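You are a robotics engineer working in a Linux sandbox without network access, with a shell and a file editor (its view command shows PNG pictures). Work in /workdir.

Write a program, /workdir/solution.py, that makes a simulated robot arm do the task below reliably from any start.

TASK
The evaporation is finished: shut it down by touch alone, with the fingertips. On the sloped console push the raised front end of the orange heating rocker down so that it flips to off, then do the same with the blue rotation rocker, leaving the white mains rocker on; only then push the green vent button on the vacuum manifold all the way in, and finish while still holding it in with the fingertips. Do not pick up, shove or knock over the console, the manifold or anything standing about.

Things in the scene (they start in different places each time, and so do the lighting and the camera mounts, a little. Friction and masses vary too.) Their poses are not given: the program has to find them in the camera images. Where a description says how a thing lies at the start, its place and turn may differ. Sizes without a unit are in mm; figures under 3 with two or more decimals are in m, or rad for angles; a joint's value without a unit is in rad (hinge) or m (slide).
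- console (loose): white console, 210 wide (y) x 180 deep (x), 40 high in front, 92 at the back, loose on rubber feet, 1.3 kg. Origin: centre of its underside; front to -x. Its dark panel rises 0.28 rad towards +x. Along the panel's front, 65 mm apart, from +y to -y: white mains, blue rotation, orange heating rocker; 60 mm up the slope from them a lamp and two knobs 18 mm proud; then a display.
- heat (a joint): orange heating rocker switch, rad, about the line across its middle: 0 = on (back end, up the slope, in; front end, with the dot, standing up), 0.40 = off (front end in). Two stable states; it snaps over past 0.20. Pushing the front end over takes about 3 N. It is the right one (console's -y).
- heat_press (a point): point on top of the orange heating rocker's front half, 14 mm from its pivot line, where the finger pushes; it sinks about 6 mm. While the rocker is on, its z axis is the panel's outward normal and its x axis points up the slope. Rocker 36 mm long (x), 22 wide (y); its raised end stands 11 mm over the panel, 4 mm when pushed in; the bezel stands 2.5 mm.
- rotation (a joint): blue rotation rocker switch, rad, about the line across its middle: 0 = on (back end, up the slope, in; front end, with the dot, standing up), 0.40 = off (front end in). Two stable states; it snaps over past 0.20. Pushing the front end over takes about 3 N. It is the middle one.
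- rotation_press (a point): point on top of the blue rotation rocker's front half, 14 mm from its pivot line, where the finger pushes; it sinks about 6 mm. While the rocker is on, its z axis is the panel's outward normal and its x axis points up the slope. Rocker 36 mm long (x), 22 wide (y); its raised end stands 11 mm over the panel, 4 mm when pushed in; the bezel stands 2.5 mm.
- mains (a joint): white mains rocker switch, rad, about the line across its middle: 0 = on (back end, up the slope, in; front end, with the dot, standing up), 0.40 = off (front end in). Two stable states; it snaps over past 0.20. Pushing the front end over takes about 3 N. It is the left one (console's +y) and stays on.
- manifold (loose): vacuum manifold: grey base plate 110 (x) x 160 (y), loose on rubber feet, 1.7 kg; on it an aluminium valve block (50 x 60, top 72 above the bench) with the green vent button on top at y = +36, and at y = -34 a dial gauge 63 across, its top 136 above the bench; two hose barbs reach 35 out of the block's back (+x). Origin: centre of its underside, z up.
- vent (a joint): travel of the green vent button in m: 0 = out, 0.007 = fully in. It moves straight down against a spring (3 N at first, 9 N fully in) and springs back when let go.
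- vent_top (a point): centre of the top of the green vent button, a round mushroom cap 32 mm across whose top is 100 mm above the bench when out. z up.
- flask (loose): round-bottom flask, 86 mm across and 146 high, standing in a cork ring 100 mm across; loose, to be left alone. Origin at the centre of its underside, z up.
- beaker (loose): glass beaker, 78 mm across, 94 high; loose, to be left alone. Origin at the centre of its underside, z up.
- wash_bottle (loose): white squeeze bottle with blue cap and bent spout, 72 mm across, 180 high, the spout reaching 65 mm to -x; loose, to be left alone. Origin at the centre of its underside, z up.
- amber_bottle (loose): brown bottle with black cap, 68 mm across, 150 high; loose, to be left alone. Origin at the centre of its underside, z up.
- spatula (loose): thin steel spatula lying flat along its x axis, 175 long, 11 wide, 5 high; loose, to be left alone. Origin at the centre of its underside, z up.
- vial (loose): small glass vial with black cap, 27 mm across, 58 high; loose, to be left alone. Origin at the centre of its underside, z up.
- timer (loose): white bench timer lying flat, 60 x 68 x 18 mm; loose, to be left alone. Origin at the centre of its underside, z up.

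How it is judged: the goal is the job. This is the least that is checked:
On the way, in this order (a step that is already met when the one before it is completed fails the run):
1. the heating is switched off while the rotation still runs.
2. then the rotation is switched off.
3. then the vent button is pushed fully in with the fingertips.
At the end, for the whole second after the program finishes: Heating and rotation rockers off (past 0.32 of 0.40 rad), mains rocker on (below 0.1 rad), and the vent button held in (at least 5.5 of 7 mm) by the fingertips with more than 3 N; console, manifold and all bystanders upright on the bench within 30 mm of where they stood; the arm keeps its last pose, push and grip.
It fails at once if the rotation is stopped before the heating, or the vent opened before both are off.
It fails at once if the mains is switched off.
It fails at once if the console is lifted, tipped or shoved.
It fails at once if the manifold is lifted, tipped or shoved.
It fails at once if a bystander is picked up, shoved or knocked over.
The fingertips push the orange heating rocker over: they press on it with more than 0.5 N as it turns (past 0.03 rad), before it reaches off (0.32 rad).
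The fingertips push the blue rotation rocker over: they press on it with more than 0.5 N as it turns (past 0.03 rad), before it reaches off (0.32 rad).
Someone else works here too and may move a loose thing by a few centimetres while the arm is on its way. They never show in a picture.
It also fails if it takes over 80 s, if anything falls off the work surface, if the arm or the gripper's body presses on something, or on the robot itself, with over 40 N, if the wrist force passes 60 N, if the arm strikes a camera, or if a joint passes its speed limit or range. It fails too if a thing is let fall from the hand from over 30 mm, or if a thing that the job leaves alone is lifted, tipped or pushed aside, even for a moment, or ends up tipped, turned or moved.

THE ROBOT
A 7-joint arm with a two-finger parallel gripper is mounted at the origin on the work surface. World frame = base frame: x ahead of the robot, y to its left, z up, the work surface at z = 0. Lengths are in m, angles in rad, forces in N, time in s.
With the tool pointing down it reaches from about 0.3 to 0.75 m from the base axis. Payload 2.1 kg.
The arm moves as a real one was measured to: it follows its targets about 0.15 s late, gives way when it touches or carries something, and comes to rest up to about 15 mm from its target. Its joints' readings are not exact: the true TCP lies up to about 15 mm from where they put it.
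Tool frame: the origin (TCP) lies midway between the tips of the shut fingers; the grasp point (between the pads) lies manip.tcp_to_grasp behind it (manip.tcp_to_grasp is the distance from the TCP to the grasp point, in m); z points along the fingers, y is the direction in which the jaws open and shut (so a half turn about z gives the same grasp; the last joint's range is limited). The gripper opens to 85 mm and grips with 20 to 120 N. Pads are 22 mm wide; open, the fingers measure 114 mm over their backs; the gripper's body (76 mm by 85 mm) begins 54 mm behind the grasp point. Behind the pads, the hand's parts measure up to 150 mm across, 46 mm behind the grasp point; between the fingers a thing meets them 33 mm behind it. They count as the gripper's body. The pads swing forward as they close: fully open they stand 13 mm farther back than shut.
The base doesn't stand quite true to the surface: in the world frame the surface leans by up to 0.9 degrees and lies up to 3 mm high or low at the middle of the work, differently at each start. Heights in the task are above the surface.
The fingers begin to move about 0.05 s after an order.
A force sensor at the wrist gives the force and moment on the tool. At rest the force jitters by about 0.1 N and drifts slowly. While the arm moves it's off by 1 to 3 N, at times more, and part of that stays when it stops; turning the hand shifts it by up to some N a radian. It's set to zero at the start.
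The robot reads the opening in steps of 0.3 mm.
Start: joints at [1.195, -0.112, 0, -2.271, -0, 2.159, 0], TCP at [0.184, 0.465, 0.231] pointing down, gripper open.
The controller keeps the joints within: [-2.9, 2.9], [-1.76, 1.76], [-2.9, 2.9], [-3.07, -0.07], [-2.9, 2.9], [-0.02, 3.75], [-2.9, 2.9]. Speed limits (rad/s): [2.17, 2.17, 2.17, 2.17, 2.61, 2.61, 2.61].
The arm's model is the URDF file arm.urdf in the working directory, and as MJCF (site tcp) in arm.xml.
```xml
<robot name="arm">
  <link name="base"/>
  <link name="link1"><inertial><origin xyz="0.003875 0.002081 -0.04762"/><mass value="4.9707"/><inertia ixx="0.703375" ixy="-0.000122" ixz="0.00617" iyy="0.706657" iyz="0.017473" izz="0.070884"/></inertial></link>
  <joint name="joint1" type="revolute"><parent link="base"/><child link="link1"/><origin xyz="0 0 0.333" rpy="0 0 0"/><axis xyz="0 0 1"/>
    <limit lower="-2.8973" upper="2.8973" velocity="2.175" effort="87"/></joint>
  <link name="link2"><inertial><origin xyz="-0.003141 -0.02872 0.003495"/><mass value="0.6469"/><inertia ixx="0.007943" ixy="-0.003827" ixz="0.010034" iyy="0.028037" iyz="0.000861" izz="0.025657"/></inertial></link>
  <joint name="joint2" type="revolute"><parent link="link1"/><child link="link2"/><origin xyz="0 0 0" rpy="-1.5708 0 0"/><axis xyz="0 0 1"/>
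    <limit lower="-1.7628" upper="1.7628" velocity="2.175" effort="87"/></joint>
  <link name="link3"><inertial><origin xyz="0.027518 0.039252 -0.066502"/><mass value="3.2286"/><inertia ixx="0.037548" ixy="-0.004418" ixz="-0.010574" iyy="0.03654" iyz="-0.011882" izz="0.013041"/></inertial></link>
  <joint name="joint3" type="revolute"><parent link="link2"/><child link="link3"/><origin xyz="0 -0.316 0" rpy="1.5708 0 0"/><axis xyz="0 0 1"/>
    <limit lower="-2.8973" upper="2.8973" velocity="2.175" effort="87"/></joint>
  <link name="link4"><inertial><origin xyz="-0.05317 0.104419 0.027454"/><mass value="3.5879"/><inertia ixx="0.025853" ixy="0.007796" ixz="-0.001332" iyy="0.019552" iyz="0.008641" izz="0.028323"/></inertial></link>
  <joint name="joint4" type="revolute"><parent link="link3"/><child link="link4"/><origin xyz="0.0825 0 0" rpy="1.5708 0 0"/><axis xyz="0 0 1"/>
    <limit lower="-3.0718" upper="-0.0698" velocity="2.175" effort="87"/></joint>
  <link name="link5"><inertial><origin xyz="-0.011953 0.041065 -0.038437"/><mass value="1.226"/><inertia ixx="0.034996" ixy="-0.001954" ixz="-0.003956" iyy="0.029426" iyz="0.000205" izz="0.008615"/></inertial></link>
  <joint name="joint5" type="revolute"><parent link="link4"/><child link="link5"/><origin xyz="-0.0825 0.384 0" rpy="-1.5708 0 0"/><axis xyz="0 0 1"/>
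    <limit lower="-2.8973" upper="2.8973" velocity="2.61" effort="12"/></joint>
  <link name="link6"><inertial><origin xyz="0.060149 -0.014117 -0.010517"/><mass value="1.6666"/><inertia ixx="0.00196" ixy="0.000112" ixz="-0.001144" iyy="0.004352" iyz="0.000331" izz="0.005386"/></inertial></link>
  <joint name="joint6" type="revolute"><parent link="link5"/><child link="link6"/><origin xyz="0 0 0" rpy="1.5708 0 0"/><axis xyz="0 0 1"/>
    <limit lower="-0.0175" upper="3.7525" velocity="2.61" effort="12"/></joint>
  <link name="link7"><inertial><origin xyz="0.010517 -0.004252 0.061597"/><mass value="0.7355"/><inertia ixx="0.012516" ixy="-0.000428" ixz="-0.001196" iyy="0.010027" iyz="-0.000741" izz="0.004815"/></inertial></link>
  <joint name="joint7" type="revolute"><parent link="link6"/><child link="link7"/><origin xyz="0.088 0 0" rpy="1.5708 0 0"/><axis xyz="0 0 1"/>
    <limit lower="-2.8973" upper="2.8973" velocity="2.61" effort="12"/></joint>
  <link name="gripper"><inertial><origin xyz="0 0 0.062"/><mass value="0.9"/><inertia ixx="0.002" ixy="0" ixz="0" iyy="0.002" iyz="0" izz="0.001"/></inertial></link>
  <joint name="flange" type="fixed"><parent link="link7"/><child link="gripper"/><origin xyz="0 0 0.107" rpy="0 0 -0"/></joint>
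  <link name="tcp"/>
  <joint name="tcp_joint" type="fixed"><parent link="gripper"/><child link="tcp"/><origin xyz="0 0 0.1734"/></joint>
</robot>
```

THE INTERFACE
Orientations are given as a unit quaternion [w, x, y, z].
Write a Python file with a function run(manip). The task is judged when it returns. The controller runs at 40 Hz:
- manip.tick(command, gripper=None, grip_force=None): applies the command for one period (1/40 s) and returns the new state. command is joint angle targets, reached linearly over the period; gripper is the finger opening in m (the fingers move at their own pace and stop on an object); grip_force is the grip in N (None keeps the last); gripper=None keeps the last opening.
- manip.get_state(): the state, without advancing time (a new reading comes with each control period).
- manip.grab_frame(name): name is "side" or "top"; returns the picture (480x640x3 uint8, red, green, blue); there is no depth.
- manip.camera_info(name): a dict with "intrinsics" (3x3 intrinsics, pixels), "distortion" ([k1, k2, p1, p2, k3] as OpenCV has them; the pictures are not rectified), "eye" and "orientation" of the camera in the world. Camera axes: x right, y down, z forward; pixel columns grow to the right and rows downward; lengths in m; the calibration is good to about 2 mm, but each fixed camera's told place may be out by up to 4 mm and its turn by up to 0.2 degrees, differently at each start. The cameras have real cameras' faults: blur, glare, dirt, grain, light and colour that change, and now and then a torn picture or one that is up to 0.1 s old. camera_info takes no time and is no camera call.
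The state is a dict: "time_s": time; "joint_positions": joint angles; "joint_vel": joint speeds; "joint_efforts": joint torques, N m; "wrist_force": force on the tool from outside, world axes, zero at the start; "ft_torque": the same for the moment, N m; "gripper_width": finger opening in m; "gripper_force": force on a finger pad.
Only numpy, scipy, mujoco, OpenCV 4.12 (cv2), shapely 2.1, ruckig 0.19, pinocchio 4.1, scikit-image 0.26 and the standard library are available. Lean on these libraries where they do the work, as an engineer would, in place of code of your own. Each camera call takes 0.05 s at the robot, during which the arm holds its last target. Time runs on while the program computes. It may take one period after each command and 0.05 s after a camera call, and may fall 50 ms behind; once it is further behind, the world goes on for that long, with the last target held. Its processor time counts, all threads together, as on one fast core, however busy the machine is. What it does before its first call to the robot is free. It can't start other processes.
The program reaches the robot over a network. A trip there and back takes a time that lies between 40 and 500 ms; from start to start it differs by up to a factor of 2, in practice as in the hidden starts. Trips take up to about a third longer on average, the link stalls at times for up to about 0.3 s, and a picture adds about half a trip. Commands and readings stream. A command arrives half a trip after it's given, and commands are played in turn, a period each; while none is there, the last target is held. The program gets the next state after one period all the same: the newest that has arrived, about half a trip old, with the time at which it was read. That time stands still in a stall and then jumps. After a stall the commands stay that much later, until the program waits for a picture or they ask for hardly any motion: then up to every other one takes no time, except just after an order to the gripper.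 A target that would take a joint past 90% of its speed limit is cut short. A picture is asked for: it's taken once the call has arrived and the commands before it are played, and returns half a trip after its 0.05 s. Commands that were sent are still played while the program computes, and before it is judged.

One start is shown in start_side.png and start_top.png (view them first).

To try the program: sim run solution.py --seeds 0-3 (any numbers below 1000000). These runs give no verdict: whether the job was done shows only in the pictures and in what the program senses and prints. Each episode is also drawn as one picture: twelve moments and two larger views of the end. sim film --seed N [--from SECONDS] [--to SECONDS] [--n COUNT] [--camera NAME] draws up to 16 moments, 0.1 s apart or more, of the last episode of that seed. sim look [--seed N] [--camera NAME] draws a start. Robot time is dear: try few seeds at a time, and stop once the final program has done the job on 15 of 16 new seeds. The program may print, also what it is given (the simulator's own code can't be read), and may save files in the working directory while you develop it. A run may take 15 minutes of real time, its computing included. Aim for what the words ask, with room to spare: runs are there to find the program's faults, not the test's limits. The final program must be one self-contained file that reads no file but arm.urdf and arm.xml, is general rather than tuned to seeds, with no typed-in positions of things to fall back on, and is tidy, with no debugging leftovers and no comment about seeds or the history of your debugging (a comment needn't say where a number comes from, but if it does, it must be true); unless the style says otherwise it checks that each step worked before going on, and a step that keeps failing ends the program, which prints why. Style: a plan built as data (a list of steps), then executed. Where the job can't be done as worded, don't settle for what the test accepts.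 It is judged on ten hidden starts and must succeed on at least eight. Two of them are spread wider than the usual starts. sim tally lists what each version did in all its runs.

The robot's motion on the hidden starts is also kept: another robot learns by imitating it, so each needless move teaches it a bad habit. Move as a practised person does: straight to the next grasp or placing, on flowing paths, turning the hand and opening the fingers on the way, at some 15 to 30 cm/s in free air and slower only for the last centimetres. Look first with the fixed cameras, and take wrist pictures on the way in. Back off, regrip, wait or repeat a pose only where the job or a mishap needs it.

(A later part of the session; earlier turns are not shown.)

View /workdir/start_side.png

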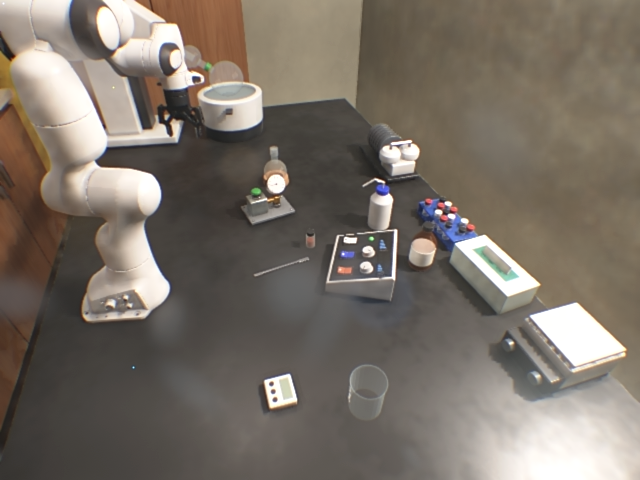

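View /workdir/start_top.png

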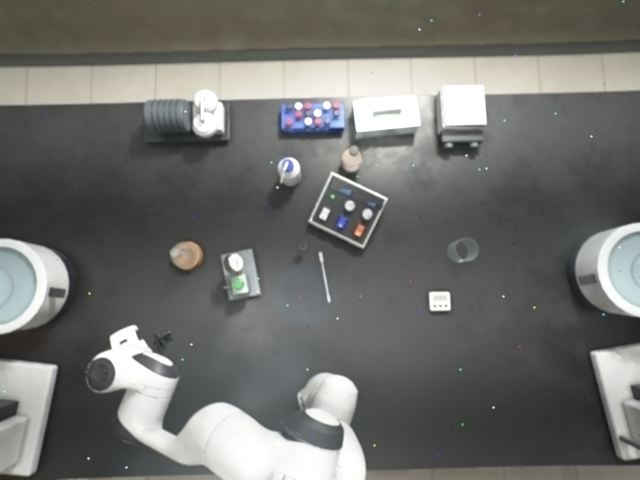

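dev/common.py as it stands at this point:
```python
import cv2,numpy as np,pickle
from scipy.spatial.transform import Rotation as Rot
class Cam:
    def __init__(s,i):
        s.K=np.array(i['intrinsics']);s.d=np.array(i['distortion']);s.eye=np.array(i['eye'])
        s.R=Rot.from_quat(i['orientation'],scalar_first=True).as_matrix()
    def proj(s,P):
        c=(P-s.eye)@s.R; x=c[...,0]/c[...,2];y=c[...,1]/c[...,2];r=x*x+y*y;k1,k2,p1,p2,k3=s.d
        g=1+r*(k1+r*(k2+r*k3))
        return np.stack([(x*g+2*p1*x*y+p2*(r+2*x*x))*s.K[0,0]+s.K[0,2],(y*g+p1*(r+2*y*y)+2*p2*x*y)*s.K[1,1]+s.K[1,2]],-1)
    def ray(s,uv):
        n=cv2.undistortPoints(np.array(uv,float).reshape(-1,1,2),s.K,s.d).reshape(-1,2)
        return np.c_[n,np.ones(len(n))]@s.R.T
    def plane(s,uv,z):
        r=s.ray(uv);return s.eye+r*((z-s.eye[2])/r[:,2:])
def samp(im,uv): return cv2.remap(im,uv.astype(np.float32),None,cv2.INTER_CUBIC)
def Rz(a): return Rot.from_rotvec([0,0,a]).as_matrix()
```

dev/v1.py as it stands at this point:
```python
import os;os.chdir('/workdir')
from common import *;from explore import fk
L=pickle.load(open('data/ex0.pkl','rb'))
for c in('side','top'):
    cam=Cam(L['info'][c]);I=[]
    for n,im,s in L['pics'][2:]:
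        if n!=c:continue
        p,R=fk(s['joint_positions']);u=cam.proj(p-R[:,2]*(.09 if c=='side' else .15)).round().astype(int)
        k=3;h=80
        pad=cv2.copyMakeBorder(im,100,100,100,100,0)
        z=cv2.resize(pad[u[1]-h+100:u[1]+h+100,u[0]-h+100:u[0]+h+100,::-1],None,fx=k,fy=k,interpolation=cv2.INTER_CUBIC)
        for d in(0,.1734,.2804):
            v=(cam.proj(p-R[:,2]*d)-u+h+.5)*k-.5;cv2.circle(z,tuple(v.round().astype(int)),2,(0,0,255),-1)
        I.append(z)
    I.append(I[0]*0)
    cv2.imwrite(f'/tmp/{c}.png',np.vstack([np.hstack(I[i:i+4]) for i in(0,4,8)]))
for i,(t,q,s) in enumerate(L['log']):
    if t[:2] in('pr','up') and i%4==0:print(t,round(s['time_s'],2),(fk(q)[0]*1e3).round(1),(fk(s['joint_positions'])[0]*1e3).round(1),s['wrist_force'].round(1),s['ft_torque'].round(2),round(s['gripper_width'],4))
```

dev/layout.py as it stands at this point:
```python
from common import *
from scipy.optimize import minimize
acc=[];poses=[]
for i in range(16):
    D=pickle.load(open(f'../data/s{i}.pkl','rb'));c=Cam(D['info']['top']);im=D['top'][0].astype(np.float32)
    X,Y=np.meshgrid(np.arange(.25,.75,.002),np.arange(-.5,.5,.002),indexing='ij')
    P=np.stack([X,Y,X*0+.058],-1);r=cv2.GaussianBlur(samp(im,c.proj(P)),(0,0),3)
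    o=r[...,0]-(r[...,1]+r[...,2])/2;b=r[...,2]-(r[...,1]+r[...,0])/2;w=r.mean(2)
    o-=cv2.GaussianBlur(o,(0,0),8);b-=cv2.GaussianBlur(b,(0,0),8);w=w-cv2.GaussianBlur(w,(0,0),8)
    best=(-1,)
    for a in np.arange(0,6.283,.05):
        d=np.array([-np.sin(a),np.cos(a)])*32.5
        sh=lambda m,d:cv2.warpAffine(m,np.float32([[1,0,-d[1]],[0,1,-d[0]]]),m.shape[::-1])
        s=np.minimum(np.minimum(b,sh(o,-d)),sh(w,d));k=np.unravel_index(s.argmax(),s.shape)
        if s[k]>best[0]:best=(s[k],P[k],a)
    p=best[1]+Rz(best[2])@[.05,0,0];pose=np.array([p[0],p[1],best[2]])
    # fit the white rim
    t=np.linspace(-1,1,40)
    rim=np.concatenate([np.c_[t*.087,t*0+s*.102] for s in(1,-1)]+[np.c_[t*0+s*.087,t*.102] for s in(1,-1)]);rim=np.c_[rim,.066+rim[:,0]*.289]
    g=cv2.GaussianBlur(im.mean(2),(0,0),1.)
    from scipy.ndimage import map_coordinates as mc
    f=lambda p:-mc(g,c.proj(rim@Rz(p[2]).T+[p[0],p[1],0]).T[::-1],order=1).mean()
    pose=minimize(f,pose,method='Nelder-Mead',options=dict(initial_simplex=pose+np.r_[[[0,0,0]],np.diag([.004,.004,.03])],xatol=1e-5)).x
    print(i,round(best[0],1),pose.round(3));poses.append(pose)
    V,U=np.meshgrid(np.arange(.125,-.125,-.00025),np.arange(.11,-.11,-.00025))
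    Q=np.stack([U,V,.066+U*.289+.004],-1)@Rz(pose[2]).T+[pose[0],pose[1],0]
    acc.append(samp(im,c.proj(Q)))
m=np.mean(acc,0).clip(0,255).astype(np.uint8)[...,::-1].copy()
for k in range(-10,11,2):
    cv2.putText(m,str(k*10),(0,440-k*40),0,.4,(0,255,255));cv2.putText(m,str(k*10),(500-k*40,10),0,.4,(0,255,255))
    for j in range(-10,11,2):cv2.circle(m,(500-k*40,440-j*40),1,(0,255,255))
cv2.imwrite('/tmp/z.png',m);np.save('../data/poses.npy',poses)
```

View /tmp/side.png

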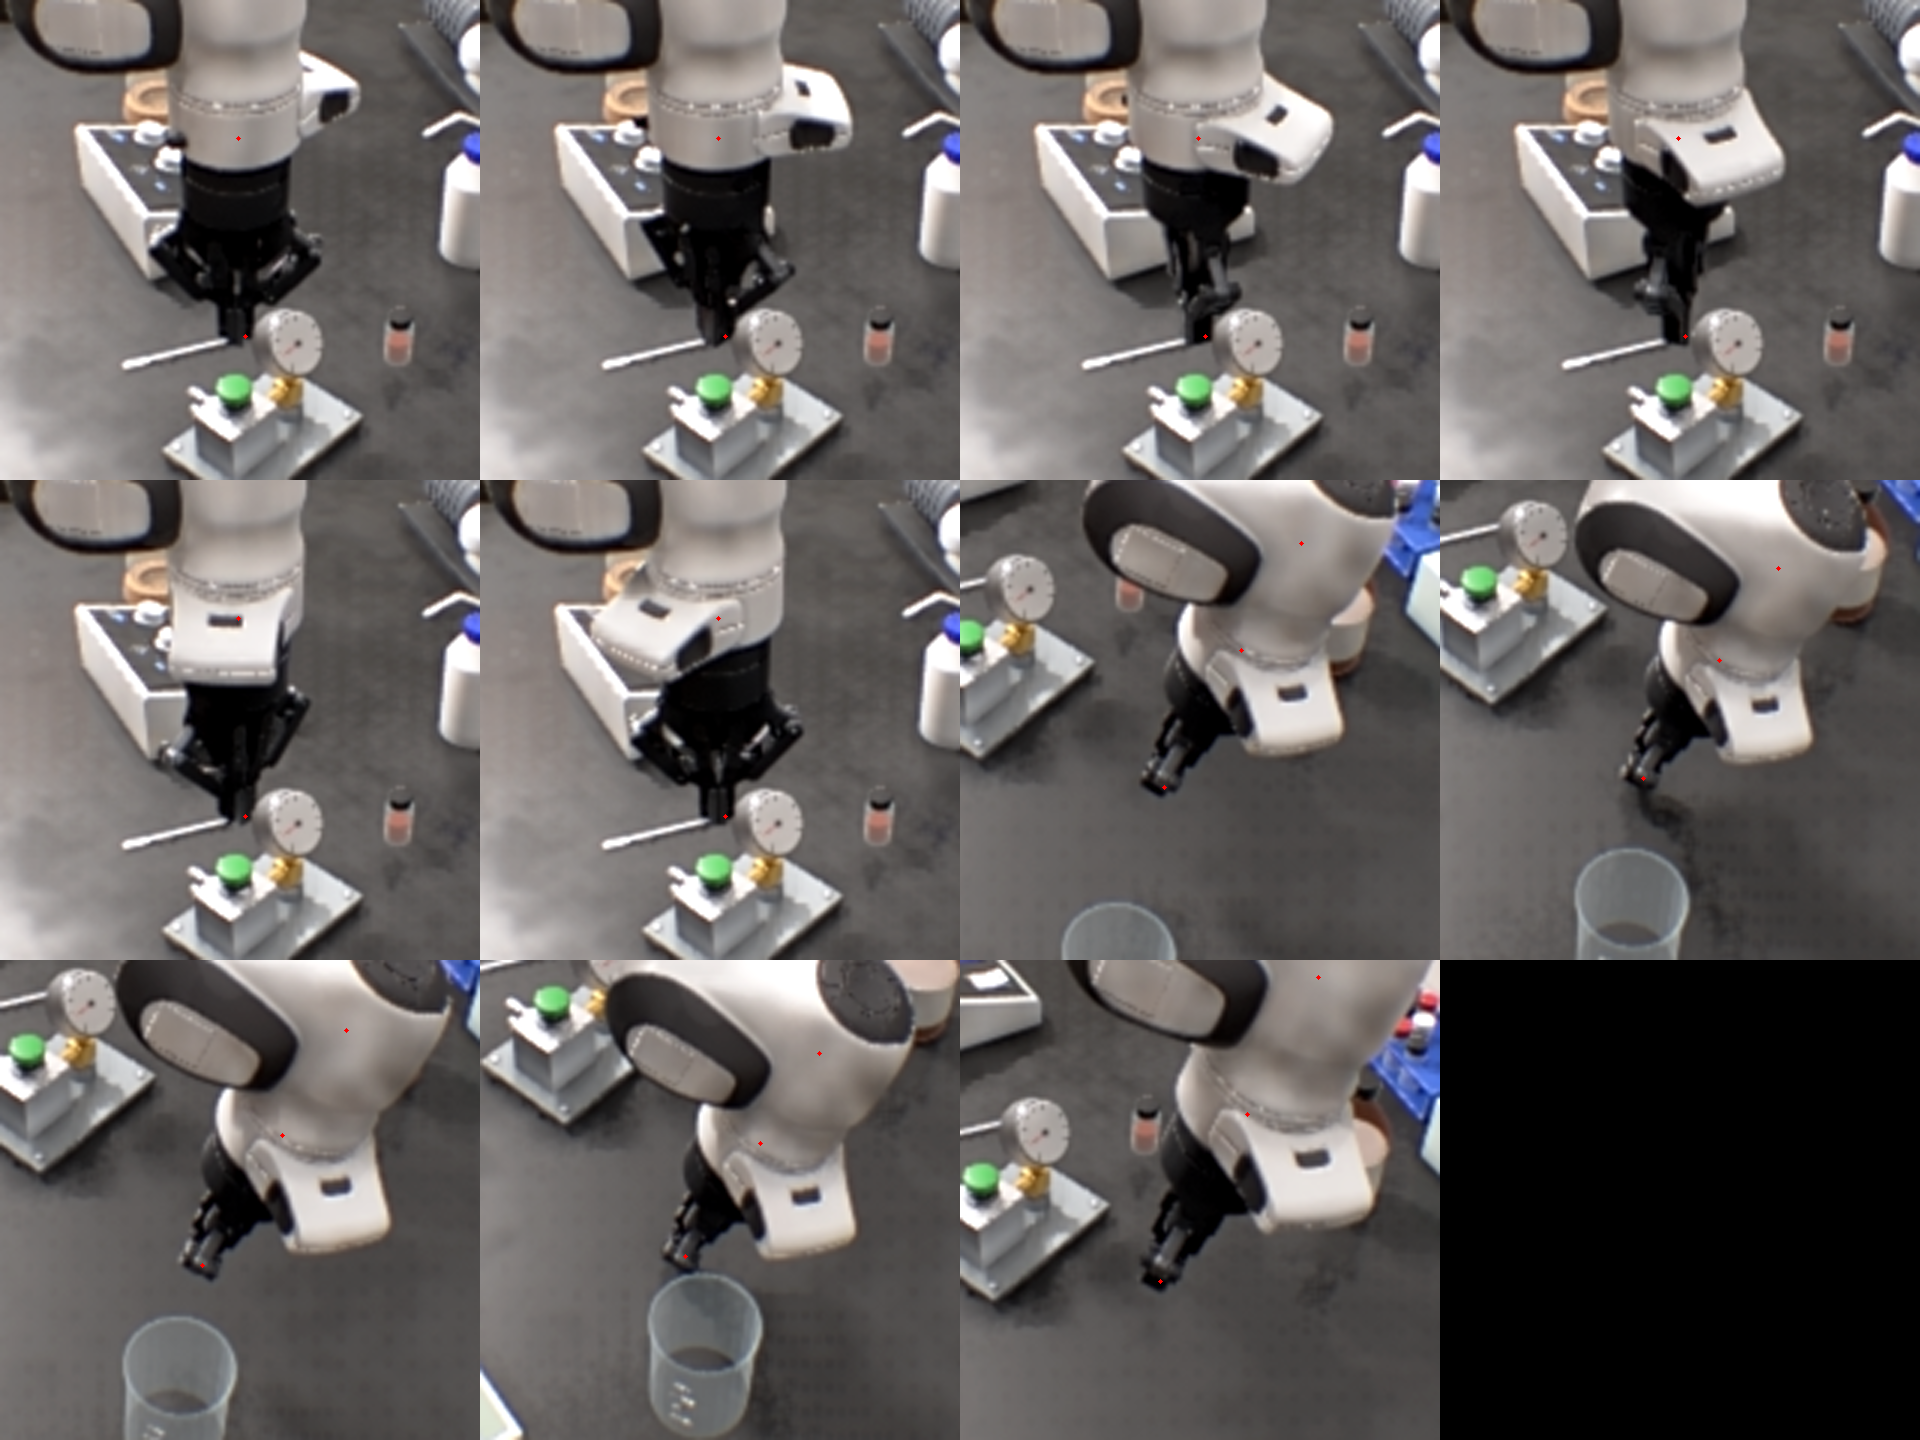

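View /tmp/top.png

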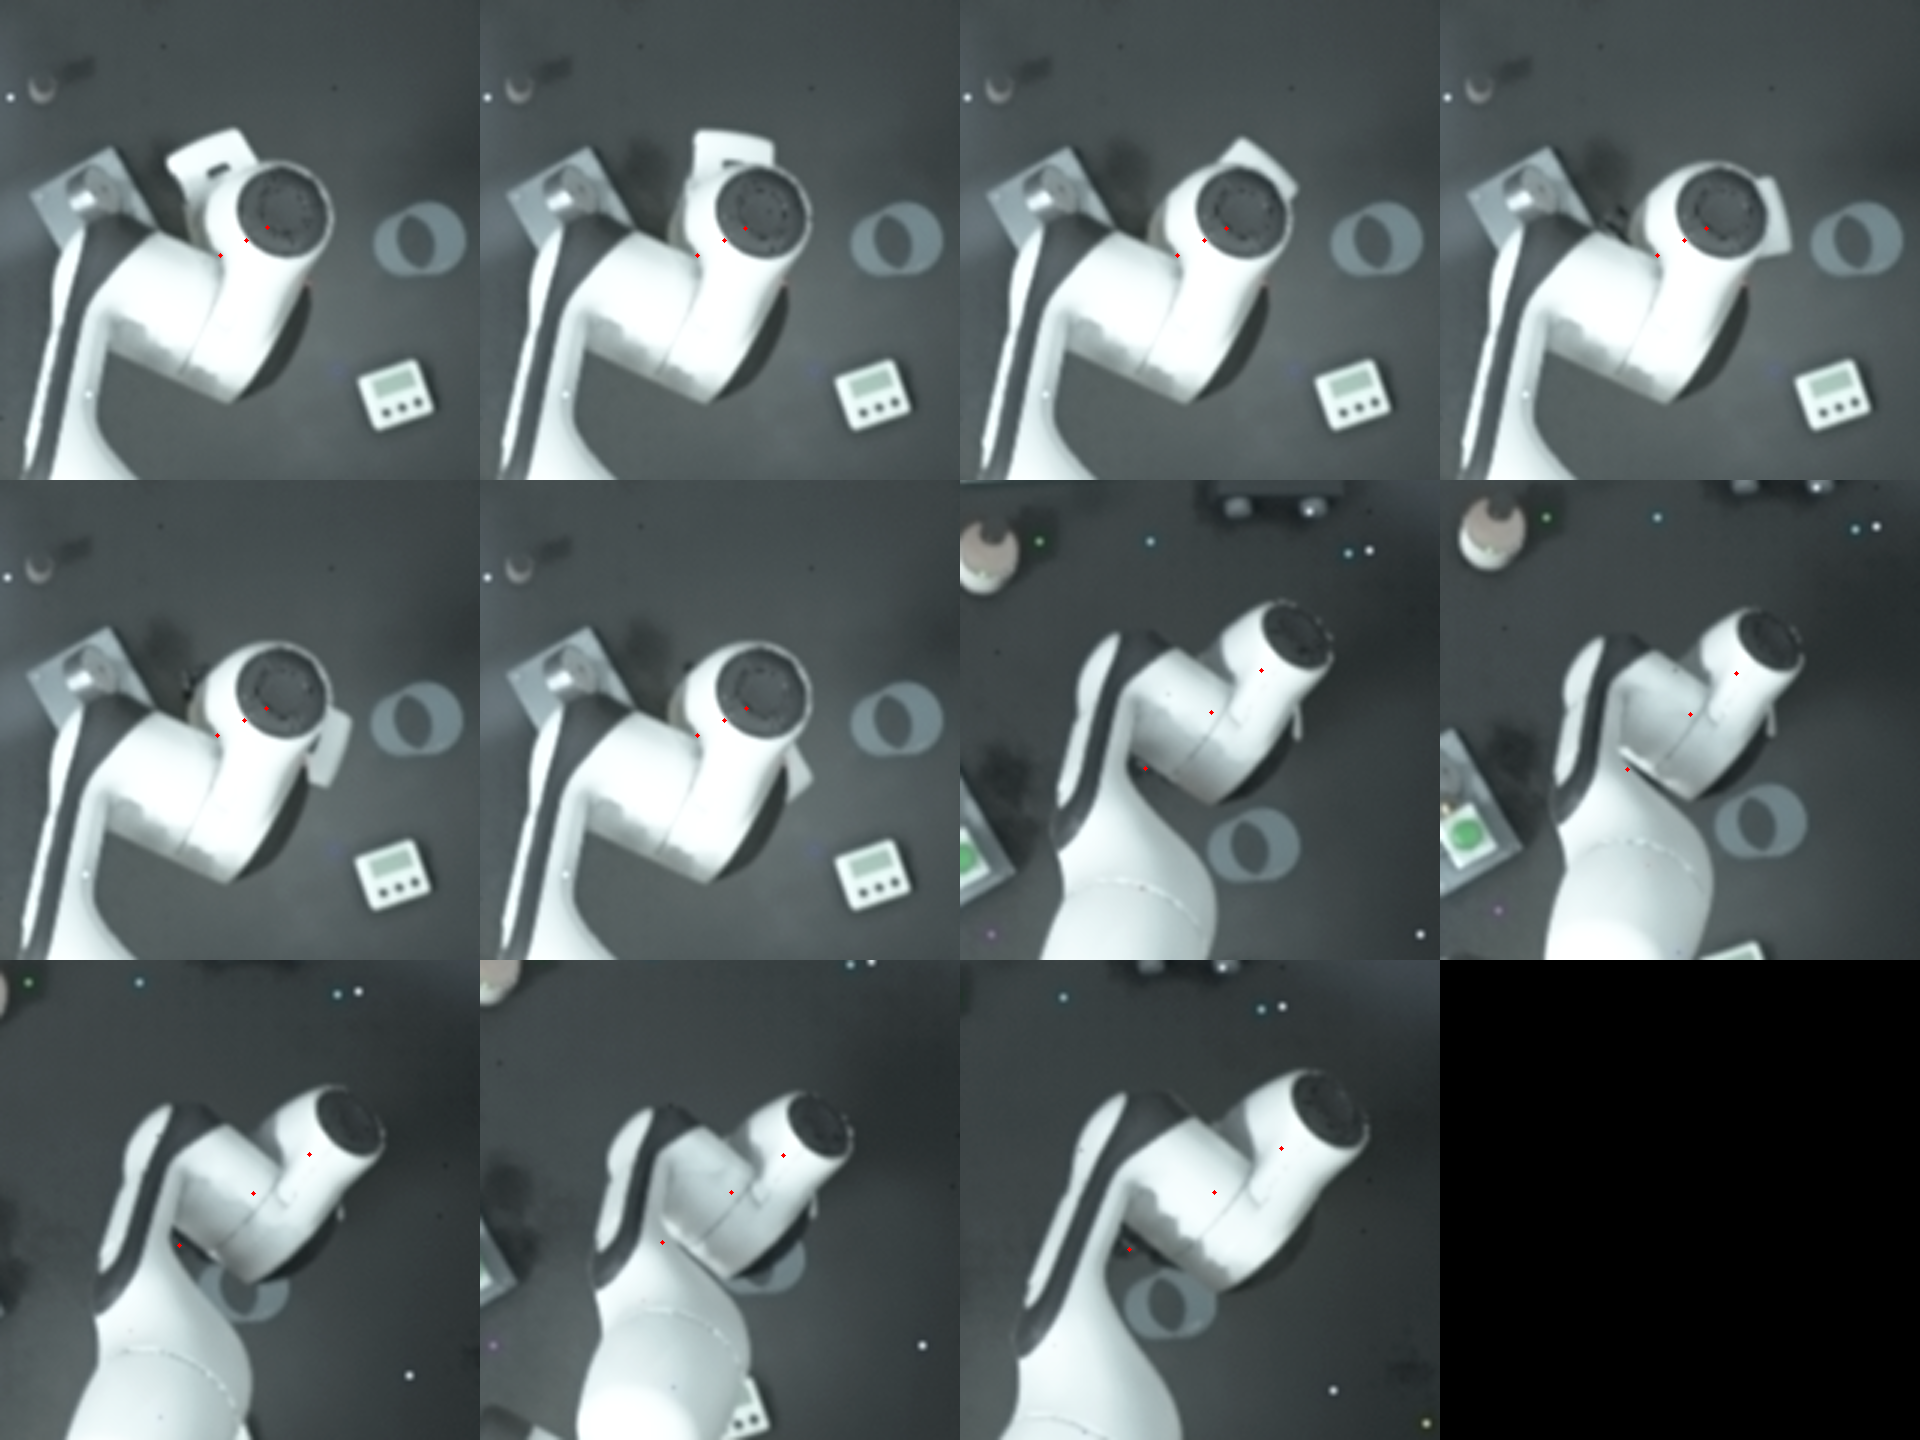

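```bash
cd /workdir; mv data/s0.pkl t; mv data/s1.pkl data/s0.pkl; mv t data/s1.pkl
cat >> dev/common.py <<'E'
def plot(panels,fn,W=1800,H=190):
    out=[];cols=[(0,0,220),(0,150,0),(220,0,0),(0,0,0),(180,0,180),(0,160,200)]
    for name,curves in panels:
        im=np.full((H,W,3),255,np.uint8)
        t0=min(np.min(t) for t,y in curves);t1=max(np.max(t) for t,y in curves);a=min(np.min(y) for t,y in curves);b=max(np.max(y) for t,y in curves)+1e-9
        f=lambda t,y:np.c_[50+(np.array(t)-t0)/(t1-t0)*(W-60),H-12-(np.array(y)-a)/(b-a)*(H-24)].round().astype(np.int32)
        st=10**np.floor(np.log10((b-a)/1.5));st*=1 if (b-a)/st<8 else 2
        for v in np.arange(np.ceil(a/st),b/st)*st:
            p=f([t0,t1],[v,v]);cv2.line(im,p[0],p[1],(220,)*3);cv2.putText(im,'%.3g'%v,(0,p[0,1]+3),0,.35,(0,0,0))
        for v in np.arange(np.ceil(t0),t1):
            p=f([v,v],[a,b]);cv2.line(im,p[0],p[1],(230,)*3);cv2.putText(im,'%d'%v,(p[0,0],H-2),0,.35,(0,0,0))
        for (t,y),c in zip(curves,cols):cv2.polylines(im,[f(t,y)],False,c,1,cv2.LINE_AA)
        cv2.putText(im,name,(60,14),0,.5,(0,0,0));out.append(im)
    cv2.imwrite(fn,np.vstack(out))
E
cat > dev/v2.py <<'E'
import os;os.chdir('/workdir')
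from common import *
L=pickle.load(open('data/ex0.pkl','rb'))
Q=np.array([l[1] for l in L['log']]);A=np.array([l[2]['joint_positions'] for l in L['log']]);T=np.array([l[2]['time_s'] for l in L['log']])
i=np.arange(len(T))/40
d=22
plot([(f'q{j+1} cmd(delayed)-meas mrad; vel',[(i[d:],1e3*(Q[:-d,j]-A[d:,j]).clip(-.03,.03)),(i[d:],(np.gradient(Q[:-d,j])*40*300).clip(-30,30))]) for j in range(7)],'/tmp/z.png')
for k in range(len(T)-1):
    if L['log'][k][0]!=L['log'][k+1][0] or T[k+1]-T[k]>.6: print(k/40,L['log'][k][0],(1e3*(Q[k]-L['log'][k+1][2]['joint_positions'])).round(1))
E
python dev/v2.py
```

View /tmp/z.png

```text
3.275  [-19.5   5.6  17.   12.8  17.8  -1.5 -24.7]
4.325  [-5.6  5.6  4.9 12.5  8.9 -1.5 19.3]
5.375  [-4.6  5.6  4.6 12.1  8.8 -1.5 19.6]
6.425  [-4.4  5.7  4.3 11.9  8.8 -1.5 19.5]
7.475  [-4.2  5.6  4.  11.9  8.8 -1.5 19.2]
8.525  [-4.   5.6  3.8 11.9  8.8 -1.5 19.1]
10.325 go0 [ -7.1   8.8   6.7  26.6  -3.5 -41.1 -15.5]
15.825 press0 [  1.1  -7.2   1.1 -13.2   4.2  21.8 -17. ]
16.625 up0 [  -6.7  -46.9    0.8   73.8   -3.2 -137.9  -11.9]
18.425 go1 [ -6.1 -24.7   7.  -21.9 -14.4 -13.6 -12.7]
23.925 press1 [ -1.8  -7.1   4.1 -12.4 -10.2  21.9 -12.6]
```

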